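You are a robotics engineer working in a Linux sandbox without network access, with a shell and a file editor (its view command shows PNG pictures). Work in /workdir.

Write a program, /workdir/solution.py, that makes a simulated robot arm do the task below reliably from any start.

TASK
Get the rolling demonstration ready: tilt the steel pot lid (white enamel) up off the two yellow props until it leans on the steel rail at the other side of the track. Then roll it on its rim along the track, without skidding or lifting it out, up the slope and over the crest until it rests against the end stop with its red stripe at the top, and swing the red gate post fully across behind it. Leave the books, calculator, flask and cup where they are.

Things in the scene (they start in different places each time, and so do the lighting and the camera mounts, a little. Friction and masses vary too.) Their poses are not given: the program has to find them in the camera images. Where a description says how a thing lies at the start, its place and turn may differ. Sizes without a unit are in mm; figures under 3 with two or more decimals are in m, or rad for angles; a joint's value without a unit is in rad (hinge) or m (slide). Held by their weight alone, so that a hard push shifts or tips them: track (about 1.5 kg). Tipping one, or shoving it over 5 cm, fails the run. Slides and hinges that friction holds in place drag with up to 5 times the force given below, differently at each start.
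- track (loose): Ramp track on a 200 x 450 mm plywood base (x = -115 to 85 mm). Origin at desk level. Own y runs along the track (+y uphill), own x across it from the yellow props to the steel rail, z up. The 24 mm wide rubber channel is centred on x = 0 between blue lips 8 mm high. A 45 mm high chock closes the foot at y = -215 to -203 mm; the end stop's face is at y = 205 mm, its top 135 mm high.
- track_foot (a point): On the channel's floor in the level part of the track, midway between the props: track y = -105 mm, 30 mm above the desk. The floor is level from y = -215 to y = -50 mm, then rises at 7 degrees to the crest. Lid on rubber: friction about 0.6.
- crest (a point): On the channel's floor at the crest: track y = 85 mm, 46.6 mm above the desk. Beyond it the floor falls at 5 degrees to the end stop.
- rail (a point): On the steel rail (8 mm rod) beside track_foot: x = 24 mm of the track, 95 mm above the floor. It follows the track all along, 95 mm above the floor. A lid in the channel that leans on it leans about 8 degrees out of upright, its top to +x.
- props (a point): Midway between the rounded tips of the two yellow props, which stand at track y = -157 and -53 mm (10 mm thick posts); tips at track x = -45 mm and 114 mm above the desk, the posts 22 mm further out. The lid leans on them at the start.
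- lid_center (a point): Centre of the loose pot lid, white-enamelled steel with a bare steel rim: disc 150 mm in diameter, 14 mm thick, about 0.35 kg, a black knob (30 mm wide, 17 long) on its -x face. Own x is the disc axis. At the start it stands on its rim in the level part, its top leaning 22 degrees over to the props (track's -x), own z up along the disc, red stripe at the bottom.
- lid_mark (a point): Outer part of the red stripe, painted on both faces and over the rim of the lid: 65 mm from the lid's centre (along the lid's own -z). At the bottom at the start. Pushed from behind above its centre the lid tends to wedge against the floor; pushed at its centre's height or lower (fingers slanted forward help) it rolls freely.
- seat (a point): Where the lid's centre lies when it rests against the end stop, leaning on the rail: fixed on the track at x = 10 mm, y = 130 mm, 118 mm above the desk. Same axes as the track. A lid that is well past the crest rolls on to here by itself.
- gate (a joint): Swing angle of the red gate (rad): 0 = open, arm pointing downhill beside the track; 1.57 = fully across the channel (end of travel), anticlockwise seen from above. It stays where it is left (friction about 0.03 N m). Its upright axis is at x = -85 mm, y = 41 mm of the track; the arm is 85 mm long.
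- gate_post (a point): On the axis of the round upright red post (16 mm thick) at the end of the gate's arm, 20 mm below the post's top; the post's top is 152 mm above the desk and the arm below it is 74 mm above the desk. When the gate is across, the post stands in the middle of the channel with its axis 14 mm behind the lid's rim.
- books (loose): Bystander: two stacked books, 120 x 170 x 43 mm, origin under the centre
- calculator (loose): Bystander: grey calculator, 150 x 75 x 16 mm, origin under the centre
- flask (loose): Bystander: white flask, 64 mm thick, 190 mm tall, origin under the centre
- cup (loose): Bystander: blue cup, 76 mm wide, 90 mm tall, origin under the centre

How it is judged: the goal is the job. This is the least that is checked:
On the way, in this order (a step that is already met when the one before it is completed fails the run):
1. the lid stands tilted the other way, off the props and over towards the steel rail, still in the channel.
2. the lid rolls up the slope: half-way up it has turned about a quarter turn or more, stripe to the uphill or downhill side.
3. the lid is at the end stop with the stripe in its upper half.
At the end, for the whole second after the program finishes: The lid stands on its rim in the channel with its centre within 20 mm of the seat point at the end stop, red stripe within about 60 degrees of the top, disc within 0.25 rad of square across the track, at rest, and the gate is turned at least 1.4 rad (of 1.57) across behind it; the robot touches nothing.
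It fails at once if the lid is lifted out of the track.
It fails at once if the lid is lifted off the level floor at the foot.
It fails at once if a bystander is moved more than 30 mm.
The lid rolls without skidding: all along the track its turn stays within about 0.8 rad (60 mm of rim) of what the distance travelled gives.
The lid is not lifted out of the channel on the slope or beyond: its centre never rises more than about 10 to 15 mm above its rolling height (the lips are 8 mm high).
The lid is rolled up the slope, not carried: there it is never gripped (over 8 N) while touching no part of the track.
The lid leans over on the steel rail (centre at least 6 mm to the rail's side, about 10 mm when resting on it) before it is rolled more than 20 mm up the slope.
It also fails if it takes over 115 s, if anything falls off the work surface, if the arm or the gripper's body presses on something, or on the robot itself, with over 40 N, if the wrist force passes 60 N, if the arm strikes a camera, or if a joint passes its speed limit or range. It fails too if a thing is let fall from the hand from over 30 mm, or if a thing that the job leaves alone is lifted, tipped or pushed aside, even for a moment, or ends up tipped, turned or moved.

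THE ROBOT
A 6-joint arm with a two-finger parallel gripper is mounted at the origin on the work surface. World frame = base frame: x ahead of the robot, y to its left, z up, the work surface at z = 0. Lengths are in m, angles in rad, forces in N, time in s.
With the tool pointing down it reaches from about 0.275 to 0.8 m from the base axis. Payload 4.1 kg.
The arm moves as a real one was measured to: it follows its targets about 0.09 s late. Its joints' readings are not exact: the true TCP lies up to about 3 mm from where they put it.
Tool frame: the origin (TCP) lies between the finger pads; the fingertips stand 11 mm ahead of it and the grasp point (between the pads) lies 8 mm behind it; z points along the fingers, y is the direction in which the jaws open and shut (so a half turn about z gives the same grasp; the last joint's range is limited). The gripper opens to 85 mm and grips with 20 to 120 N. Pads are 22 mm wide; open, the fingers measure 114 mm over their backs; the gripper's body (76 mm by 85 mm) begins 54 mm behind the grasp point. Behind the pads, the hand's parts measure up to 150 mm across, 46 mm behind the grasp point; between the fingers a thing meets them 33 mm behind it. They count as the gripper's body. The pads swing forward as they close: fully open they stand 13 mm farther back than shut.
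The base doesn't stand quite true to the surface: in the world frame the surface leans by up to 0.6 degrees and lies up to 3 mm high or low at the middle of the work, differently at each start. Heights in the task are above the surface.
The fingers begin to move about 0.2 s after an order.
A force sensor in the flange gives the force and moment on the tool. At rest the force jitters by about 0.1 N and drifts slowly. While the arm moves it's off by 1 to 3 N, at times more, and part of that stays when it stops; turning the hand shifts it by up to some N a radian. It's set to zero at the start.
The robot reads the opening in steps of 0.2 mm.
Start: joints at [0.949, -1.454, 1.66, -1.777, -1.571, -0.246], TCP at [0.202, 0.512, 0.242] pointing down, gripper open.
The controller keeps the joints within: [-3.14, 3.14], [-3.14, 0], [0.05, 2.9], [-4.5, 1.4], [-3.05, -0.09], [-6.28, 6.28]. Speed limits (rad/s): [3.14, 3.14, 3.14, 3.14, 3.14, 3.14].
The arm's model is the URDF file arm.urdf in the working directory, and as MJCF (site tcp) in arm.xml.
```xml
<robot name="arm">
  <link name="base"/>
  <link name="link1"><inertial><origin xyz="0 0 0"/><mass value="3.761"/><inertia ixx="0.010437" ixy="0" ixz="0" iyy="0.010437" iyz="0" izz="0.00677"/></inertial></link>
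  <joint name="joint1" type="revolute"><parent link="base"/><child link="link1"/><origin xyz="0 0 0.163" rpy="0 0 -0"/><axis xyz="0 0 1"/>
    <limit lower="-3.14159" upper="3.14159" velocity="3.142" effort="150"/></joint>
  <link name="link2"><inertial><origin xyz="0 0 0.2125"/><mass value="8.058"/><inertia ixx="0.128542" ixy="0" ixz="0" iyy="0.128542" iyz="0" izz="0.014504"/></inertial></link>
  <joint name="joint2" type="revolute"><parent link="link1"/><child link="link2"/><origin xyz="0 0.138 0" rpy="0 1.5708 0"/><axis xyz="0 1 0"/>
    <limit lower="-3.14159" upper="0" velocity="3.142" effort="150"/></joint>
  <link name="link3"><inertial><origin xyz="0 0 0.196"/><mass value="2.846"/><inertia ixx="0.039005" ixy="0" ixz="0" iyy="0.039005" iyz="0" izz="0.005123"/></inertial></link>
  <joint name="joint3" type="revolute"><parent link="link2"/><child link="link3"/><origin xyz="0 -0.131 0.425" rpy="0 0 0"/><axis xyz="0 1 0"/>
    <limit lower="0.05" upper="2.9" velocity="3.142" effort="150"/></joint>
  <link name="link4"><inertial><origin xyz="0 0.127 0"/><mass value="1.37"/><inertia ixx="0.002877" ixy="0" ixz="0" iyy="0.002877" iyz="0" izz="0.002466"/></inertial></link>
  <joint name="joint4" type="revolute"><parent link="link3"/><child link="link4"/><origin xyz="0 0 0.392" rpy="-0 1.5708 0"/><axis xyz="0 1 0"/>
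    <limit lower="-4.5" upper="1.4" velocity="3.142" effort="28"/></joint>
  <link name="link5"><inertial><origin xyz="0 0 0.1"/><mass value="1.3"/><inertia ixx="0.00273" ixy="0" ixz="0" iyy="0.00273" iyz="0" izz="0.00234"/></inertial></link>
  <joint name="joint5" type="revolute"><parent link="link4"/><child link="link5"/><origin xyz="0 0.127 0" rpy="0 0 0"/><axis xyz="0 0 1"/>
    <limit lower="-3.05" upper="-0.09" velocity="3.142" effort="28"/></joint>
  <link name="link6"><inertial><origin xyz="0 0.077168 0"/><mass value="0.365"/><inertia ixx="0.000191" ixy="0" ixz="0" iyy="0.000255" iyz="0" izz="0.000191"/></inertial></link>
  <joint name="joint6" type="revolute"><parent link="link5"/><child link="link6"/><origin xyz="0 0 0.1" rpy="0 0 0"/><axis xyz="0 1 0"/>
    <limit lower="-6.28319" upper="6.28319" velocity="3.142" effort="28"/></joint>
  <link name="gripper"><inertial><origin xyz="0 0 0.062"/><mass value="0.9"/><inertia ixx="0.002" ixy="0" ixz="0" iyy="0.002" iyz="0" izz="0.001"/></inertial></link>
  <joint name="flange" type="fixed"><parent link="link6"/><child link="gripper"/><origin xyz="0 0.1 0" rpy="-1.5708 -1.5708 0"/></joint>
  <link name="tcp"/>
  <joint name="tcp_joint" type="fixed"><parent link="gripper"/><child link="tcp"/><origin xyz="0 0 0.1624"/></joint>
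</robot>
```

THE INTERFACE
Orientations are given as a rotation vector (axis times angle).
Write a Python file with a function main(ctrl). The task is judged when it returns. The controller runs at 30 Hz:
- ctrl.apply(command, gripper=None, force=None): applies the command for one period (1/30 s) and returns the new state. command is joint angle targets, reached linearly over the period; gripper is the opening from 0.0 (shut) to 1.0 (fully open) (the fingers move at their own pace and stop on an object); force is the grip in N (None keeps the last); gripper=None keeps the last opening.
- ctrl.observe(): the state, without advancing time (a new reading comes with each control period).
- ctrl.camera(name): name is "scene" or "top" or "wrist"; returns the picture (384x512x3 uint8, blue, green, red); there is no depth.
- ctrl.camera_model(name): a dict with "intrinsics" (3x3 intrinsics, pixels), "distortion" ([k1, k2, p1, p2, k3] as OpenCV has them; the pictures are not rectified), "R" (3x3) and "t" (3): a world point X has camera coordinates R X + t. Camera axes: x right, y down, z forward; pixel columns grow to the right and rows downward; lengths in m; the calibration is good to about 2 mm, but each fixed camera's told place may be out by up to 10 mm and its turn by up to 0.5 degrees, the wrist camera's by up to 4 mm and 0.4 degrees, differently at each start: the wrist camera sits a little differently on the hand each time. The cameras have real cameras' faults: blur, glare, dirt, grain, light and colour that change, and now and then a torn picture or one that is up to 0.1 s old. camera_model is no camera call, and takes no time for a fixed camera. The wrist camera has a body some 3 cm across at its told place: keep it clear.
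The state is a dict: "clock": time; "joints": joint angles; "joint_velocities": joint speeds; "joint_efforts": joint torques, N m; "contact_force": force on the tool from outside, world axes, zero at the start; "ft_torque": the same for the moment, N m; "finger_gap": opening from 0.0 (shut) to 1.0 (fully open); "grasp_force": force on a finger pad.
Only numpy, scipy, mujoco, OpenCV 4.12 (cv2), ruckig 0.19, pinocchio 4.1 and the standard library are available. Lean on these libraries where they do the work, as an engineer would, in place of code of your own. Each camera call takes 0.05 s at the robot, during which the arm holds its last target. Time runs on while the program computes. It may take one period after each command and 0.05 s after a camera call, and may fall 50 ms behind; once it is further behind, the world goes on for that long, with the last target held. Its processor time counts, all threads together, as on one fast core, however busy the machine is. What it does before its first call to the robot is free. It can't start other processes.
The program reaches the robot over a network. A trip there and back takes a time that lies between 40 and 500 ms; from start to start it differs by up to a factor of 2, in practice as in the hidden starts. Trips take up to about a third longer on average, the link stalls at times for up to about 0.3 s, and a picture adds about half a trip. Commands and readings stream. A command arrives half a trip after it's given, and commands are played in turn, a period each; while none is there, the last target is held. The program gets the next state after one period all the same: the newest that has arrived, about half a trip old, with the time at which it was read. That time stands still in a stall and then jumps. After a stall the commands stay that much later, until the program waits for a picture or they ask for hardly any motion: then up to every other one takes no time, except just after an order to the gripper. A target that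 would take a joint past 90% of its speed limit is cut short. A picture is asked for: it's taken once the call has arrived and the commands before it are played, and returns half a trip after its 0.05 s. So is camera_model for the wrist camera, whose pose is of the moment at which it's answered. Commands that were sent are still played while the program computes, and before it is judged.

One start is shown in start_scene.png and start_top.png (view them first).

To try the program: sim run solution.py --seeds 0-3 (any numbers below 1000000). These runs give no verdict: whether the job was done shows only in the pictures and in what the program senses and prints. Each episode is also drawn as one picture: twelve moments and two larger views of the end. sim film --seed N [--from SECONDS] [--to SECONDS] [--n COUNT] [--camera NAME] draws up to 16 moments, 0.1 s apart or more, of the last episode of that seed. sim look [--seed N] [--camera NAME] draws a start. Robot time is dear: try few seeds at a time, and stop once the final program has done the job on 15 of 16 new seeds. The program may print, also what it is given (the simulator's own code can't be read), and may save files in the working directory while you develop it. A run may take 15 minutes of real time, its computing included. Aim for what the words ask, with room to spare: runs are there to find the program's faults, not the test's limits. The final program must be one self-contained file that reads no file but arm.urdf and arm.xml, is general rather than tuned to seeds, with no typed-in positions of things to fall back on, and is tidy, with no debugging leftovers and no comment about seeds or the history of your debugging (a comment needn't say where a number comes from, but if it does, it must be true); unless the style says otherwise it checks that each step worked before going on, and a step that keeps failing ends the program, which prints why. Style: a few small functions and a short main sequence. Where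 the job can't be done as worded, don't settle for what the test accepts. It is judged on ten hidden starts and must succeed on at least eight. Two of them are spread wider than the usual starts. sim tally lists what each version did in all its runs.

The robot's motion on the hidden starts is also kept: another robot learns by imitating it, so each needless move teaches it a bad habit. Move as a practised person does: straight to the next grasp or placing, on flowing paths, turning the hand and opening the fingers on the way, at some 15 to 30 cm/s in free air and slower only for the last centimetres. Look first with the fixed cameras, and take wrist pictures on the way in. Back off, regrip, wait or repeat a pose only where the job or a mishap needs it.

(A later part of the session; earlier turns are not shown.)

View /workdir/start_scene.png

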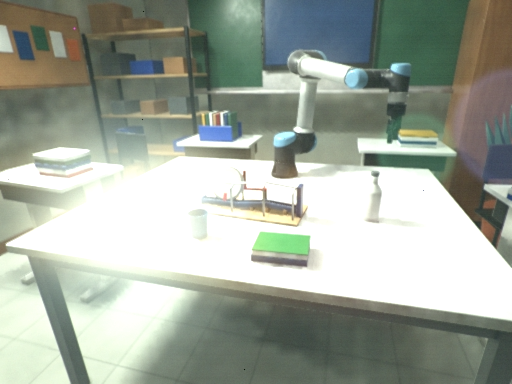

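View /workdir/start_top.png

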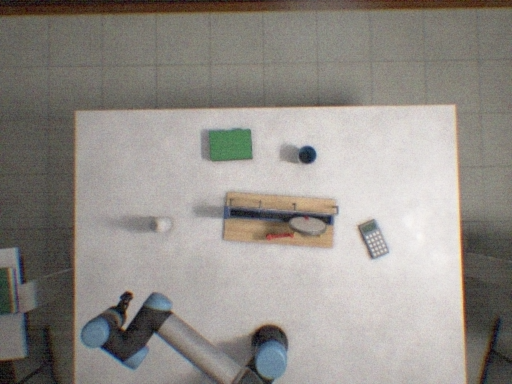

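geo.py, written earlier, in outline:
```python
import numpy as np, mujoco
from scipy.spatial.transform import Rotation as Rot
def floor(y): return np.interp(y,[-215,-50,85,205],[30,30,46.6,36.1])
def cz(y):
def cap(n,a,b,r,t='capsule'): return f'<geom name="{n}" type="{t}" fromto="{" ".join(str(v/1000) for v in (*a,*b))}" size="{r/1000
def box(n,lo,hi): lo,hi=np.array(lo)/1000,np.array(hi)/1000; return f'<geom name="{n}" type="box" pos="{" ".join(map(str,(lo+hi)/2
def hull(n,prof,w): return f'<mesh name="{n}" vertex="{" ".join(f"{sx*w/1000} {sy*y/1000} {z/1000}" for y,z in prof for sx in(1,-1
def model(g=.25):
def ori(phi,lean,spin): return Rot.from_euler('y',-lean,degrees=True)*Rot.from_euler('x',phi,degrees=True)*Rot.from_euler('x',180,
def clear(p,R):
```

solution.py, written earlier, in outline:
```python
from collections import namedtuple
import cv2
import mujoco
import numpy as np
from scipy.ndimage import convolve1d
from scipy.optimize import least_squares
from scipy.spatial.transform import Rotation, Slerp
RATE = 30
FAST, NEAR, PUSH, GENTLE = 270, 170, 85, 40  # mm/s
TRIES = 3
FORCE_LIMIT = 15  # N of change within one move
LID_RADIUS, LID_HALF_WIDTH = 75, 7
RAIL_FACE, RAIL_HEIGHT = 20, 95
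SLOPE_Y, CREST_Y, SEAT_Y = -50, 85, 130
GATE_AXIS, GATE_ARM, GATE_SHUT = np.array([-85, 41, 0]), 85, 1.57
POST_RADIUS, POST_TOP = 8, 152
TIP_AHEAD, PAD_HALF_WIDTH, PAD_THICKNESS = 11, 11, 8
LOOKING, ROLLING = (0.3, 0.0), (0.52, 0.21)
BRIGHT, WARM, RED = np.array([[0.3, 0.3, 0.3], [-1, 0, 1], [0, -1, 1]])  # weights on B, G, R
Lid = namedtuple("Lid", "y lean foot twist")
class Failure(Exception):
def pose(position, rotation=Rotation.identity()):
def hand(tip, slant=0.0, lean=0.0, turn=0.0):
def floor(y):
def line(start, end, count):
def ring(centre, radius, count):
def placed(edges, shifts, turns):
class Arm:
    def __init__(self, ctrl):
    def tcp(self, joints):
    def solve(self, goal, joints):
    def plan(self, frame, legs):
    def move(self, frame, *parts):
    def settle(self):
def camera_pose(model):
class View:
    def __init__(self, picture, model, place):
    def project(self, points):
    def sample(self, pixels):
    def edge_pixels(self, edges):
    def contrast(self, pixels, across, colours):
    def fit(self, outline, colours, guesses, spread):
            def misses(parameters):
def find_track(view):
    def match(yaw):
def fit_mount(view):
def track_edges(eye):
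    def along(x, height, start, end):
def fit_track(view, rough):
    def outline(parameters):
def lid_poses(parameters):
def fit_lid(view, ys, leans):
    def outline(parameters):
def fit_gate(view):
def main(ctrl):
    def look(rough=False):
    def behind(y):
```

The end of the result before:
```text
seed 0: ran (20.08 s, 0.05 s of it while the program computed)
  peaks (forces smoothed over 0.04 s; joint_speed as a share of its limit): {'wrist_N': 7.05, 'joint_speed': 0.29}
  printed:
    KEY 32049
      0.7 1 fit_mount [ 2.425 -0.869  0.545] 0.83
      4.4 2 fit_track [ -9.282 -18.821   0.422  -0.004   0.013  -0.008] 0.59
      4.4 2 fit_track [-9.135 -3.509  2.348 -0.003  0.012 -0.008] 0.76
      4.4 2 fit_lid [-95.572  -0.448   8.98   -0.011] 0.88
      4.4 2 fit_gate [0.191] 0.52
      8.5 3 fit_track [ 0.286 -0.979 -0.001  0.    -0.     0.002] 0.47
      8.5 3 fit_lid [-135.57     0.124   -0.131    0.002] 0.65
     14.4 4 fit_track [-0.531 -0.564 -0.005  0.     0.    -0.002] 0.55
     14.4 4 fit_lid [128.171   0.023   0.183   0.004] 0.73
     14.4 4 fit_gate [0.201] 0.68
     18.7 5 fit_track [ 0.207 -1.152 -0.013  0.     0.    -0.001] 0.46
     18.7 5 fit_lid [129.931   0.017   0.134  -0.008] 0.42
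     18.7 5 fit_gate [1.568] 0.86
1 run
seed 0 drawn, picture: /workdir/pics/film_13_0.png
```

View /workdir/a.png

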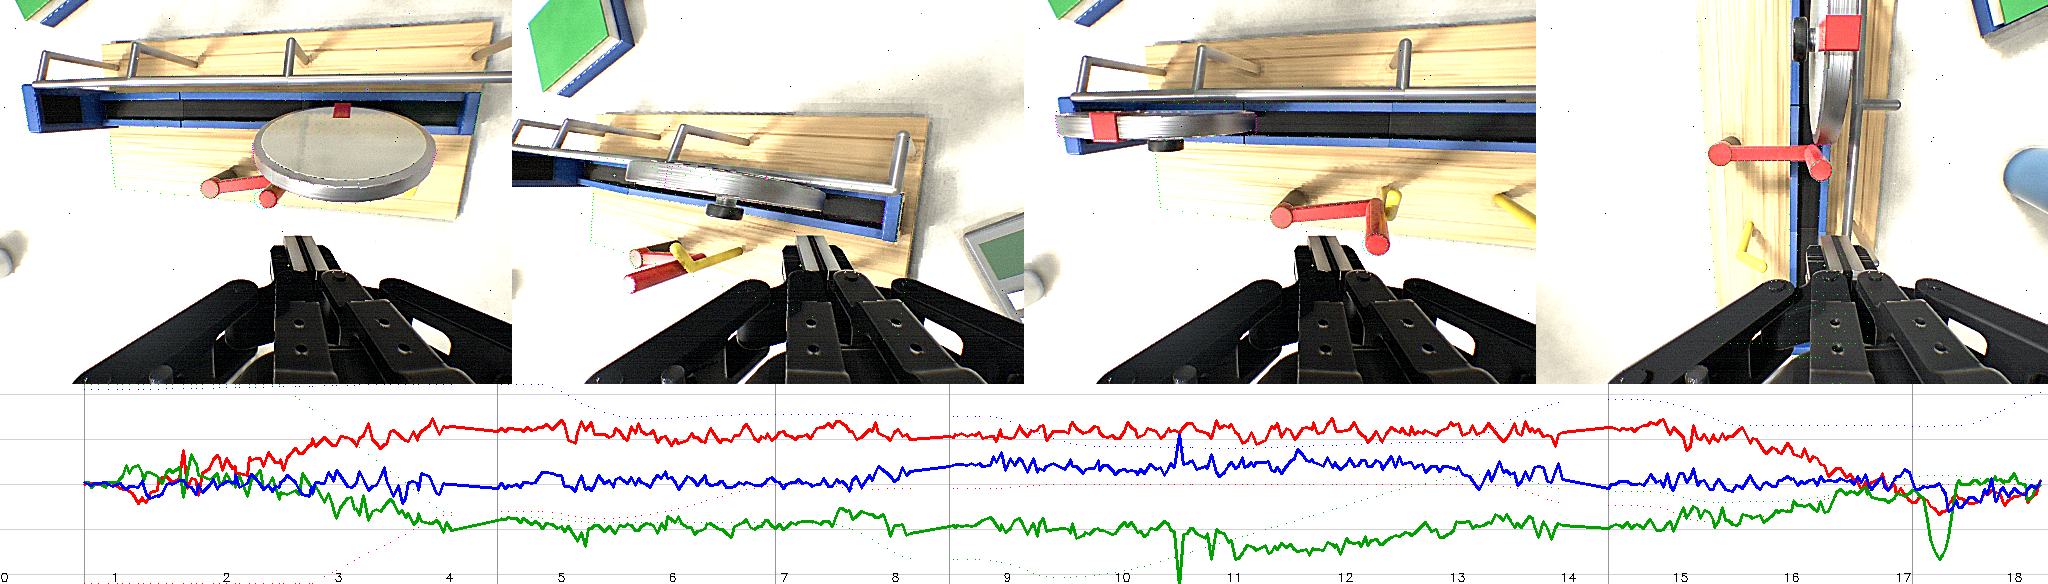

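```bash
cd /workdir; sim film --seed 0 --from 10.3 --to 14.3 --n 16 --camera wrist
```

```text
picture: /workdir/pics/part_0_0.png
```

View /workdir/pics/part_0_0.png

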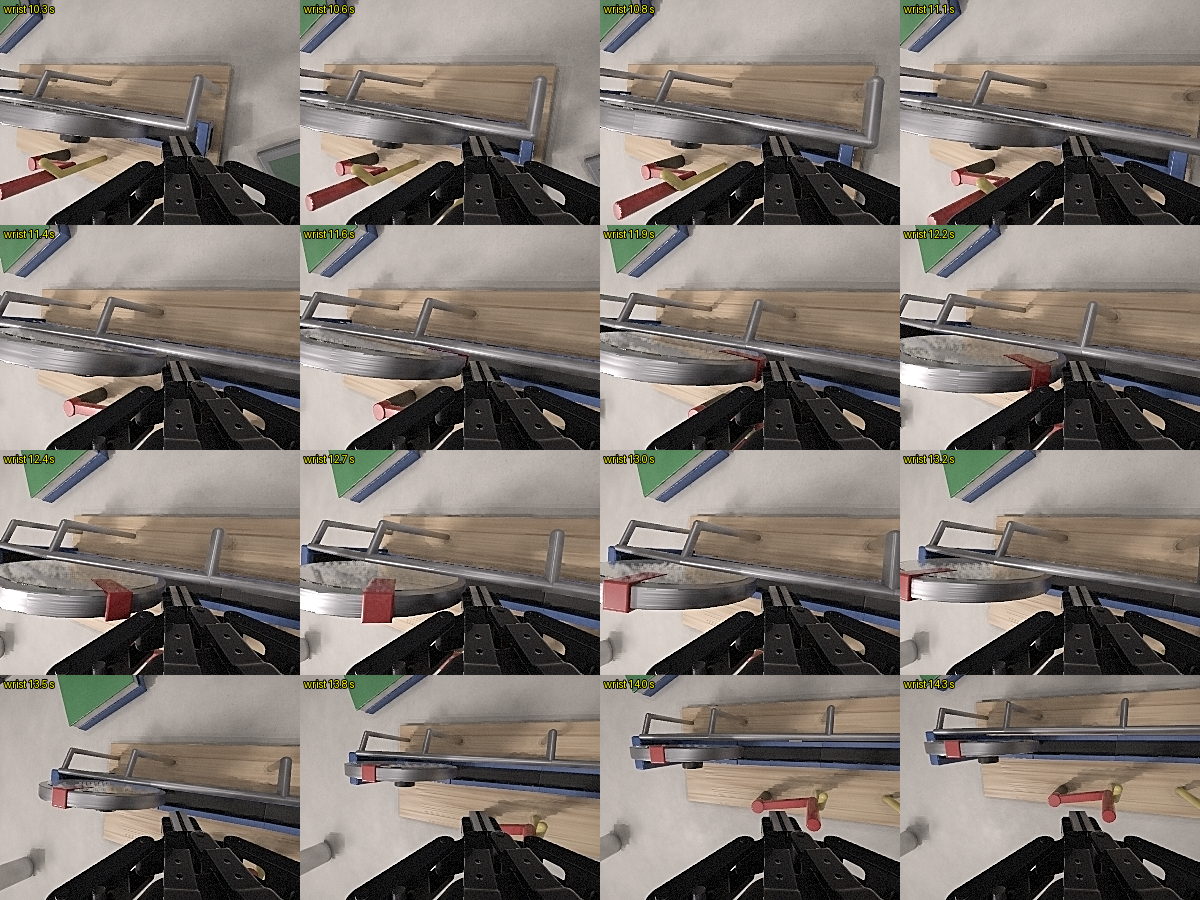

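```bash
cd /workdir; cat > dyn.py <<'E'
import numpy as np, mujoco, sys, itertools
from scipy.spatial.transform import Rotation as Rot
from geo import cap,box,hull,floor
import geo
def slab(n,y0,y1,x0,x1,top,extra=''):
    z0,z1=floor(y0)+top,floor(y1)+top; a=np.arctan2(z1-z0,y1-y0); L=np.hypot(z1-z0,y1-y0)
    c=np.array([(x0+x1)/2,(y0+y1)/2+10*np.sin(a),(z0+z1)/2-10*np.cos(a)])/1000
    return f'<geom type="box" pos="{c[0]} {c[1]} {c[2]}" size="{(x1-x0)/2000} {L/2000} .01" euler="{np.degrees(a)} 0 0" {extra}/>'
def ori(phi,lean,yaw): return Rot.from_euler('xyz',[180+phi,-lean,yaw],degrees=True)
def run(phi,lean,yaw,al,x,mu,back=True,trace=False):
    R=ori(phi,lean,yaw); q=R.as_quat(scalar_first=True)
    O=''.join(slab('',a,b,-12,12,0,'friction=".6"')+slab('',a,b,12,20,8)+slab('',a,b,-20,-12,8)+cap(f'r{a}',(24,a,floor(a)+95),(24,b,floor(b)+95),4) for a,b in[(-215,-50),(-50,85),(85,205)])+box('stop',(-24,205,0),(24,221,135))
    H=box('pad',(-11,-8,-26),(11,8,11))+('<geom type="mesh" mesh="back"/>' if back else '')
    m=mujoco.MjModel.from_xml_string(f'''<mujoco><option timestep=".002" cone="elliptic" impratio="10" integrator="implicitfast"/><default><geom friction=".25" solref=".006 1"/><default class="h"><geom friction="{mu}"/></default></default><asset>{hull("back",[(11,1),(13,-3),(14.5,-26)],7)}</asset><worldbody>{O}
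<body pos=".0104 -.1 .1053" euler="0 7.7 0"><freejoint/><geom type="cylinder" fromto="-.007 0 0 .007 0 0" size=".075" mass=".34"/><geom type="cylinder" fromto="-.007 0 0 -.024 0 0" size=".015" mass=".01"/></body>
<body gravcomp="1"><joint type="slide" axis="1 0 0" name="x" armature="3"/><joint type="slide" axis="0 1 0" name="y" armature="3"/><joint type="slide" axis="0 0 1" name="z" armature="3"/><body quat="{q[0]} {q[1]} {q[2]} {q[3]}" childclass="h">{H}</body></body></worldbody>
<actuator>{"".join(f'<position joint="{j}" kp="30000" kv="600"/>' for j in "xyz")}</actuator></mujoco>''')
    d=mujoco.MjData(m)
    def P(y):
        a=np.radians(np.interp(y,[-90,-50],[al-4,al])); return (np.array([x,y-75*np.cos(a),floor(y)+75-75*np.sin(a)])-R.apply([0,-8,11]))/1000
    d.qpos[7:]=d.ctrl[:]=P(-112); out=[]
    ts=np.cumsum([0,.2,.45,2.1,.6,.2,1.]); ys=[-112,-112,-94,75,110,105,90]
    while d.time<ts[-1]:
        d.ctrl[:]=P(np.interp(d.time,ts,ys)); mujoco.mj_step(m,d,10)
        M=d.xmat[1].reshape(3,3); out.append([d.qpos[1]*1e3,np.degrees(-np.arcsin(M[2,0])),np.degrees(np.arctan2(M[1,0],M[0,0])),d.qpos[0]*1e3,d.actuator_force[1]])
    o=np.array(out)
    if trace: print(o[::15].round(1))
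    return o[:,1].min(),o[-1,1],o[-1,0],np.abs(o[:,2]).max(),np.median(o[(o[:,0]>-30)&(o[:,0]<70),4]),np.degrees(np.arccos(M[2,2]))
def clearance(phi,lean,yaw,al,x):
    geo.ori=lambda a,b,c:ori(a,b,c)
    return min(geo.ev(phi,lean,yaw,al,x,np.arange(-60,121,10))[0],geo.ev(phi,lean,yaw,al-4,x,np.arange(-125,-60,10))[0])
if __name__=='__main__':
    np.set_printoptions(precision=1,suppress=True,linewidth=200)
    for mu in(.7,1,1.2): print(mu,np.array(run(30,12,0,17,.5,mu)),np.array(run(30,12,0,17,.5,mu,False)))
    for phi,lean,yaw in [(30,12,0),(30,8,-8),(30,6,-12),(30,4,-16),(30,0,-20),(30,8,-16),(35,4,-16),(35,0,-20),(35,0,-25),(30,0,-28)]:
        r=np.array([run(phi,lean,yaw,17,1+dx,mu,b) for dx in(-3,0,3) for mu in(.7,1,1.15) for b in (0,1)])
        print(phi,lean,yaw,'minlean',np.sort(r[:,0])[[0,3,9]],'end',np.sort(r[:,1])[[0,3,9]],r[:,2].min().round(),'yaw',r[:,3].max().round(1),'F',r[:,4].max().round(1),r[:,5].min().round(),clearance(phi,lean,yaw,17,1))
E
time python dyn.py
```

```text
0.7 [  6.4   8.6 130.    1.5 -12.1 156.6] [  6.4   8.5 130.    1.5 -12.  158.3]
1 [  6.4  10.8 129.9   1.5 -11.3 117.7] [  6.4  10.7 129.9   1.7 -11.2 100.2]
1.2 [  6.4  10.7 129.9   1.5  -9.2  76.8] [  6.4  10.7 129.9   1.5  -9.2  77.1]
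30 12 0 minlean [6.4 6.4 6.4] end [ 7.8  8.9 10.7] 130.0 yaw 1.8 F -9.1 84.0 (4.6, 'spring', 'rail1')
30 8 -8 minlean [-84.5  -3.4  -2. ] end [-81.6  -0.2   0.1] 130.0 yaw 178.8 F -9.4 69.0 (5.0, 'base', 'post')
30 6 -12 minlean [-83.   -3.4  -1.6] end [-63.3  -0.2   0.2] 130.0 yaw 177.8 F -9.2 70.0 (4.1, 'base', 'post')
30 4 -16 minlean [-85.1 -83.   -2.4] end [-80.6 -38.9   0.2] 130.0 yaw 179.1 F -8.7 27.0 (3.3, 'base', 'post')
30 0 -20 minlean [-83.9 -83.8  -2.5] end [-83.6 -12.2   0.3] 130.0 yaw 179.9 F -8.9 60.0 (3.6, 'spring', 'rail0')
30 8 -16 minlean [-85.3 -84.   -2.5] end [-85.3 -49.8   0. ] 130.0 yaw 179.6 F -8.8 40.0 (-1.0, 'base', 'post')
35 4 -16 minlean [-84.8 -83.6  -2.3] end [-80.3 -38.    0.2] 110.0 yaw 180.0 F -9.1 67.0 (-0.8, 'base2', 'prop-157')
35 0 -20 minlean [-84.9  -3.1  -2.2] end [-79.7   0.2   0.2] 130.0 yaw 180.0 F -9.1 73.0 (1.3, 'base2', 'prop-157')
35 0 -25 minlean [-2.6 -2.1 -1.3] end [0.1 0.2 0.2] 130.0 yaw 10.7 F -9.4 88.0 (-4.8, 'base2', 'post')
30 0 -28 minlean [-2.  -1.6 -1. ] end [0.1 0.2 0.2] 130.0 yaw 10.6 F -9.2 95.0 (-3.7, 'base2', 'post')

real	0m10.873s
user	0m11.432s
sys	0m0.036s
```

```bash
cd /workdir; sed -i 's/d.ctrl\[:\]=P(np.interp(d.time,ts,ys)); mujoco.mj_step(m,d,10)/a,b=P(np.interp(d.time,ts,ys)),P(np.interp(d.time+.02,ts,ys))\n        for k in range(10): d.ctrl[:]=a+(b-a)*k\/10; mujoco.mj_step(m,d)/' dyn.py
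sed -i 's/def run(phi,lean,yaw,al,x,mu,back=True,trace=False)/def run(phi,lean,yaw,al,x,mu,back=7,trace=False)/; s/\[(11,1),(13,-3),(14.5,-26)\],7)/[(12,3),(14.5,-1),(14.5,-26)],back or 7)/' dyn.py
cat > dyn2.py <<'E'
from dyn import *
from multiprocessing import Pool
np.set_printoptions(precision=1,suppress=True,linewidth=200)
def f(c):
    s=f'{c}'
    for b in (0,7,11):
        r=np.array([[run(*c[:4],c[4]+dx,mu,b) for mu in(.7,1.)] for dx in(-3,0,3)])
        s+=f' | {r[...,0].ravel().round().astype(int)} F{r[...,4].max():.1f}'
    return s+str(clearance(*c))
if __name__=='__main__':
    run(30,12,-8,17,.5,1,0,True)
    C=[(30,l,y,17,x) for l in(12,4) for y in(0,5,10,16) for x in(1,)]+[(38,12,0,14,1),(38,12,6,14,1),(38,14,10,12,1),(30,12,0,10,1),(30,12,6,10,1),(30,16,6,14,3)]
    for s in Pool(4).map(f,C): print(s)
E
python dyn2.py
```

```text
[[-100.     7.4    0.2   10.     0. ]
 [-100.1    7.1    0.7    9.6   -0. ]
 [ -95.7    7.4    0.2   10.1   -0. ]
 [ -73.7    7.2    0.2    9.8   -0. ]
 [ -50.3    7.     0.2    9.7    5. ]
 [ -26.2    5.6   -1.     9.     0.8]
 [  -1.3   -1.3   -0.4    2.3    2.1]
 [  22.7    0.    -0.8    4.2    4.2]
 [  46.7    0.2   -1.1    4.4    2. ]
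 [  70.9    0.1   -1.3    4.3    1.3]
 [  90.8   -0.1   -1.3    4.2   -0. ]
 [ 130.     0.3    0.2    5.     0. ]
 [ 130.    -0.    -0.     4.6    0. ]
 [ 130.    -0.    -0.     4.6    0. ]
 [ 130.    -0.    -0.     4.6   -0. ]
 [ 130.    -0.    -0.     4.6   -0. ]]
(30, 12, 0, 17, 1) | [6 6 6 6 6 6] F4.6 | [-85 -85 -81  -1   6   6] F7.3 | [-3 -2  6  6  6  6] F6.6(4.6, 'spring', 'rail1')
(30, 12, 5, 17, 1) | [  6   6   6   6 -83   6] F4.2 | [ -5 -85  -6  -2   6   6] F6.3 | [-3 -2  6  6  6  6] F6.6(-1.6, 'base2', 'rail0')
(30, 12, 10, 17, 1) | [  6   6   6   6   6 -83] F3.4 | [ -4  -2 -84  -2   6   6] F6.1 | [ 6 -2  6  6  6  6] F6.3(-4.6, 'base2', 'rail0')
(30, 12, 16, 17, 1) | [  6   6   6   6   6 -82] F3.1 | [ 6  6  5 -4  6  6] F6.4 | [-4 -1  6  6  6  6] F6.7(-8.4, 'coup1', 'br-215')
(30, 4, 0, 17, 1) | [6 6 6 6 6 6] F4.0 | [-4 -1  6  6  6  6] F5.9 | [6 6 6 6 6 6] F6.4(-0.3, 'base2', 'rail0')
(30, 4, 5, 17, 1) | [6 6 6 6 6 6] F3.7 | [-4 -1  6  6  6  6] F6.4 | [6 6 6 6 6 6] F5.2(-5.1, 'base2', 'rail0')
(30, 4, 10, 17, 1) | [  6   6   6   6 -83 -85] F3.5 | [-4 -1  6  6  6  6] F5.6 | [6 6 6 6 6 6] F6.1(-6.4, 'spring', 'br-215')
(30, 4, 16, 17, 1) | [  6   6   6   6 -80 -82] F3.7 | [-84  -1   6   6   6   6] F6.2 | [6 6 6 6 6 6] F6.3(-13.2, 'coup1', 'rail0')
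(38, 12, 0, 14, 1) | [6 6 6 6 6 6] F5.3 | [6 6 6 6 6 6] F5.0 | [6 6 6 6 6 6] F5.0(0.9, 'base', 'rail0')
(38, 12, 6, 14, 1) | [6 6 6 6 6 6] F4.8 | [6 6 6 6 6 6] F4.9 | [6 6 6 6 6 6] F4.4(-4.9, 'base2', 'rail0')
(38, 14, 10, 12, 1) | [6 6 6 6 6 6] F4.9 | [6 6 6 6 6 6] F4.8 | [6 6 6 6 6 6] F5.1(-8.0, 'base2', 'br-215')
(30, 12, 0, 10, 1) | [6 6 6 6 6 6] F5.4 | [ 6  6 -3 -1 -3  6] F7.4 | [-3 -2 -3 -2 -3  6] F8.1(3.9, 'spring', 'rail0')
(30, 12, 6, 10, 1) | [6 6 6 6 6 6] F4.9 | [6 6 6 6 6 6] F6.0 | [-6  6  6  6  6  6] F9.2(-0.6, 'spring', 'rail0')
(30, 16, 6, 14, 3) | [  6   6   6   6 -81   6] F4.2 | [-4 -1 -6  6  6  6] F7.2 | [-81   6   6   6   6   6] F6.6(-1.0, 'spring', 'rail1')
```

```bash
cd /workdir; cat > m3.py <<'E'
from solution import *
import pickle,glob
np.set_printoptions(precision=1,suppress=True)
o=pickle.load(open(glob.glob('d/probe*')[0],'rb')); cm=o[4][2]
h=pickle.load(open(sorted(glob.glob('d/h_*'))[0],'rb'))
M=fit_mount(View(o[2][1],cm,h['mount'])); print(M[:3,3])
def back(u,k,x):
    n=cv2.undistortPoints(np.array([[(np.array(u)+.5)/4-.5]]),cm['intrinsics'],cm['distortion']).ravel()
    d=M[:3,:3]@np.r_[n,1]; c=M[:3,3]; return c+d*(x-c[k])/d[k]
for u in [(1138,944),(1246,944),(1172,1081),(1313,1080)]: print('pad',back(u,0,11),back(u,0,10))
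for u in [(1310,983),(1322,1000),(1345,1040),(1365,1080),(1090,983),(1080,1005)]: print('back',back(u,1,14.5*np.sign(u[0]-1200)),back(u,0,7),back(u,0,10))
for u in [(1355,1108),(1330,1080),(1410,1095),(1550,1200),(1405,1207),(1780,1470)]: print('spring',back(u,0,19.5),back(u,0,17.5))
cv2.imwrite('b.png',cv2.resize(np.uint8(255*(o[5][1][225:384,215:420]/255.)**.45),None,fx=6,fy=6,interpolation=cv2.INTER_CUBIC))
E
python m3.py
```

View /workdir/b.png

```text
[  68.8  -22.3 -131.8]
pad [11.  -6.1  4.7] [10.  -5.8  7.1]
pad [11.   6.6  4.6] [10.   7.1  7. ]
pad [ 11.   -6.4 -27.6] [ 10.   -6.1 -25.8]
pad [ 11.    6.7 -27.6] [ 10.    7.2 -25.8]
back [ 5.9 14.5  4.8] [ 7.  13.9  2.4] [10.  12.1 -4.1]
back [ 6.4 14.5 -0.8] [ 7.  14.1 -2.1] [10.  12.4 -8.4]
back [  6.4  14.5 -10.8] [  7.   14.2 -11.9] [ 10.   12.4 -17.7]
back [  6.   14.5 -18.6] [  7.   13.9 -20.4] [ 10.   12.1 -25.8]
back [ 23.  -14.5 -32.2] [  7.  -11.8   2.6] [ 10.  -12.3  -3.9]
back [ 15.3 -14.5 -20.5] [  7.  -13.3  -3.3] [ 10.  -13.7  -9.5]
spring [ 19.5   4.6 -47.2] [ 17.5   5.7 -43.8]
spring [ 19.5   3.8 -42.9] [ 17.5   4.9 -39.3]
spring [ 19.5   9.4 -45.3] [ 17.5  10.7 -41.8]
spring [ 19.5  14.4 -59.2] [ 17.5  15.9 -56.3]
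spring [ 19.5   4.5 -59.9] [ 17.5   5.6 -57. ]
spring [ 19.5  16.2 -81.9] [ 17.5  17.8 -79.9]
```

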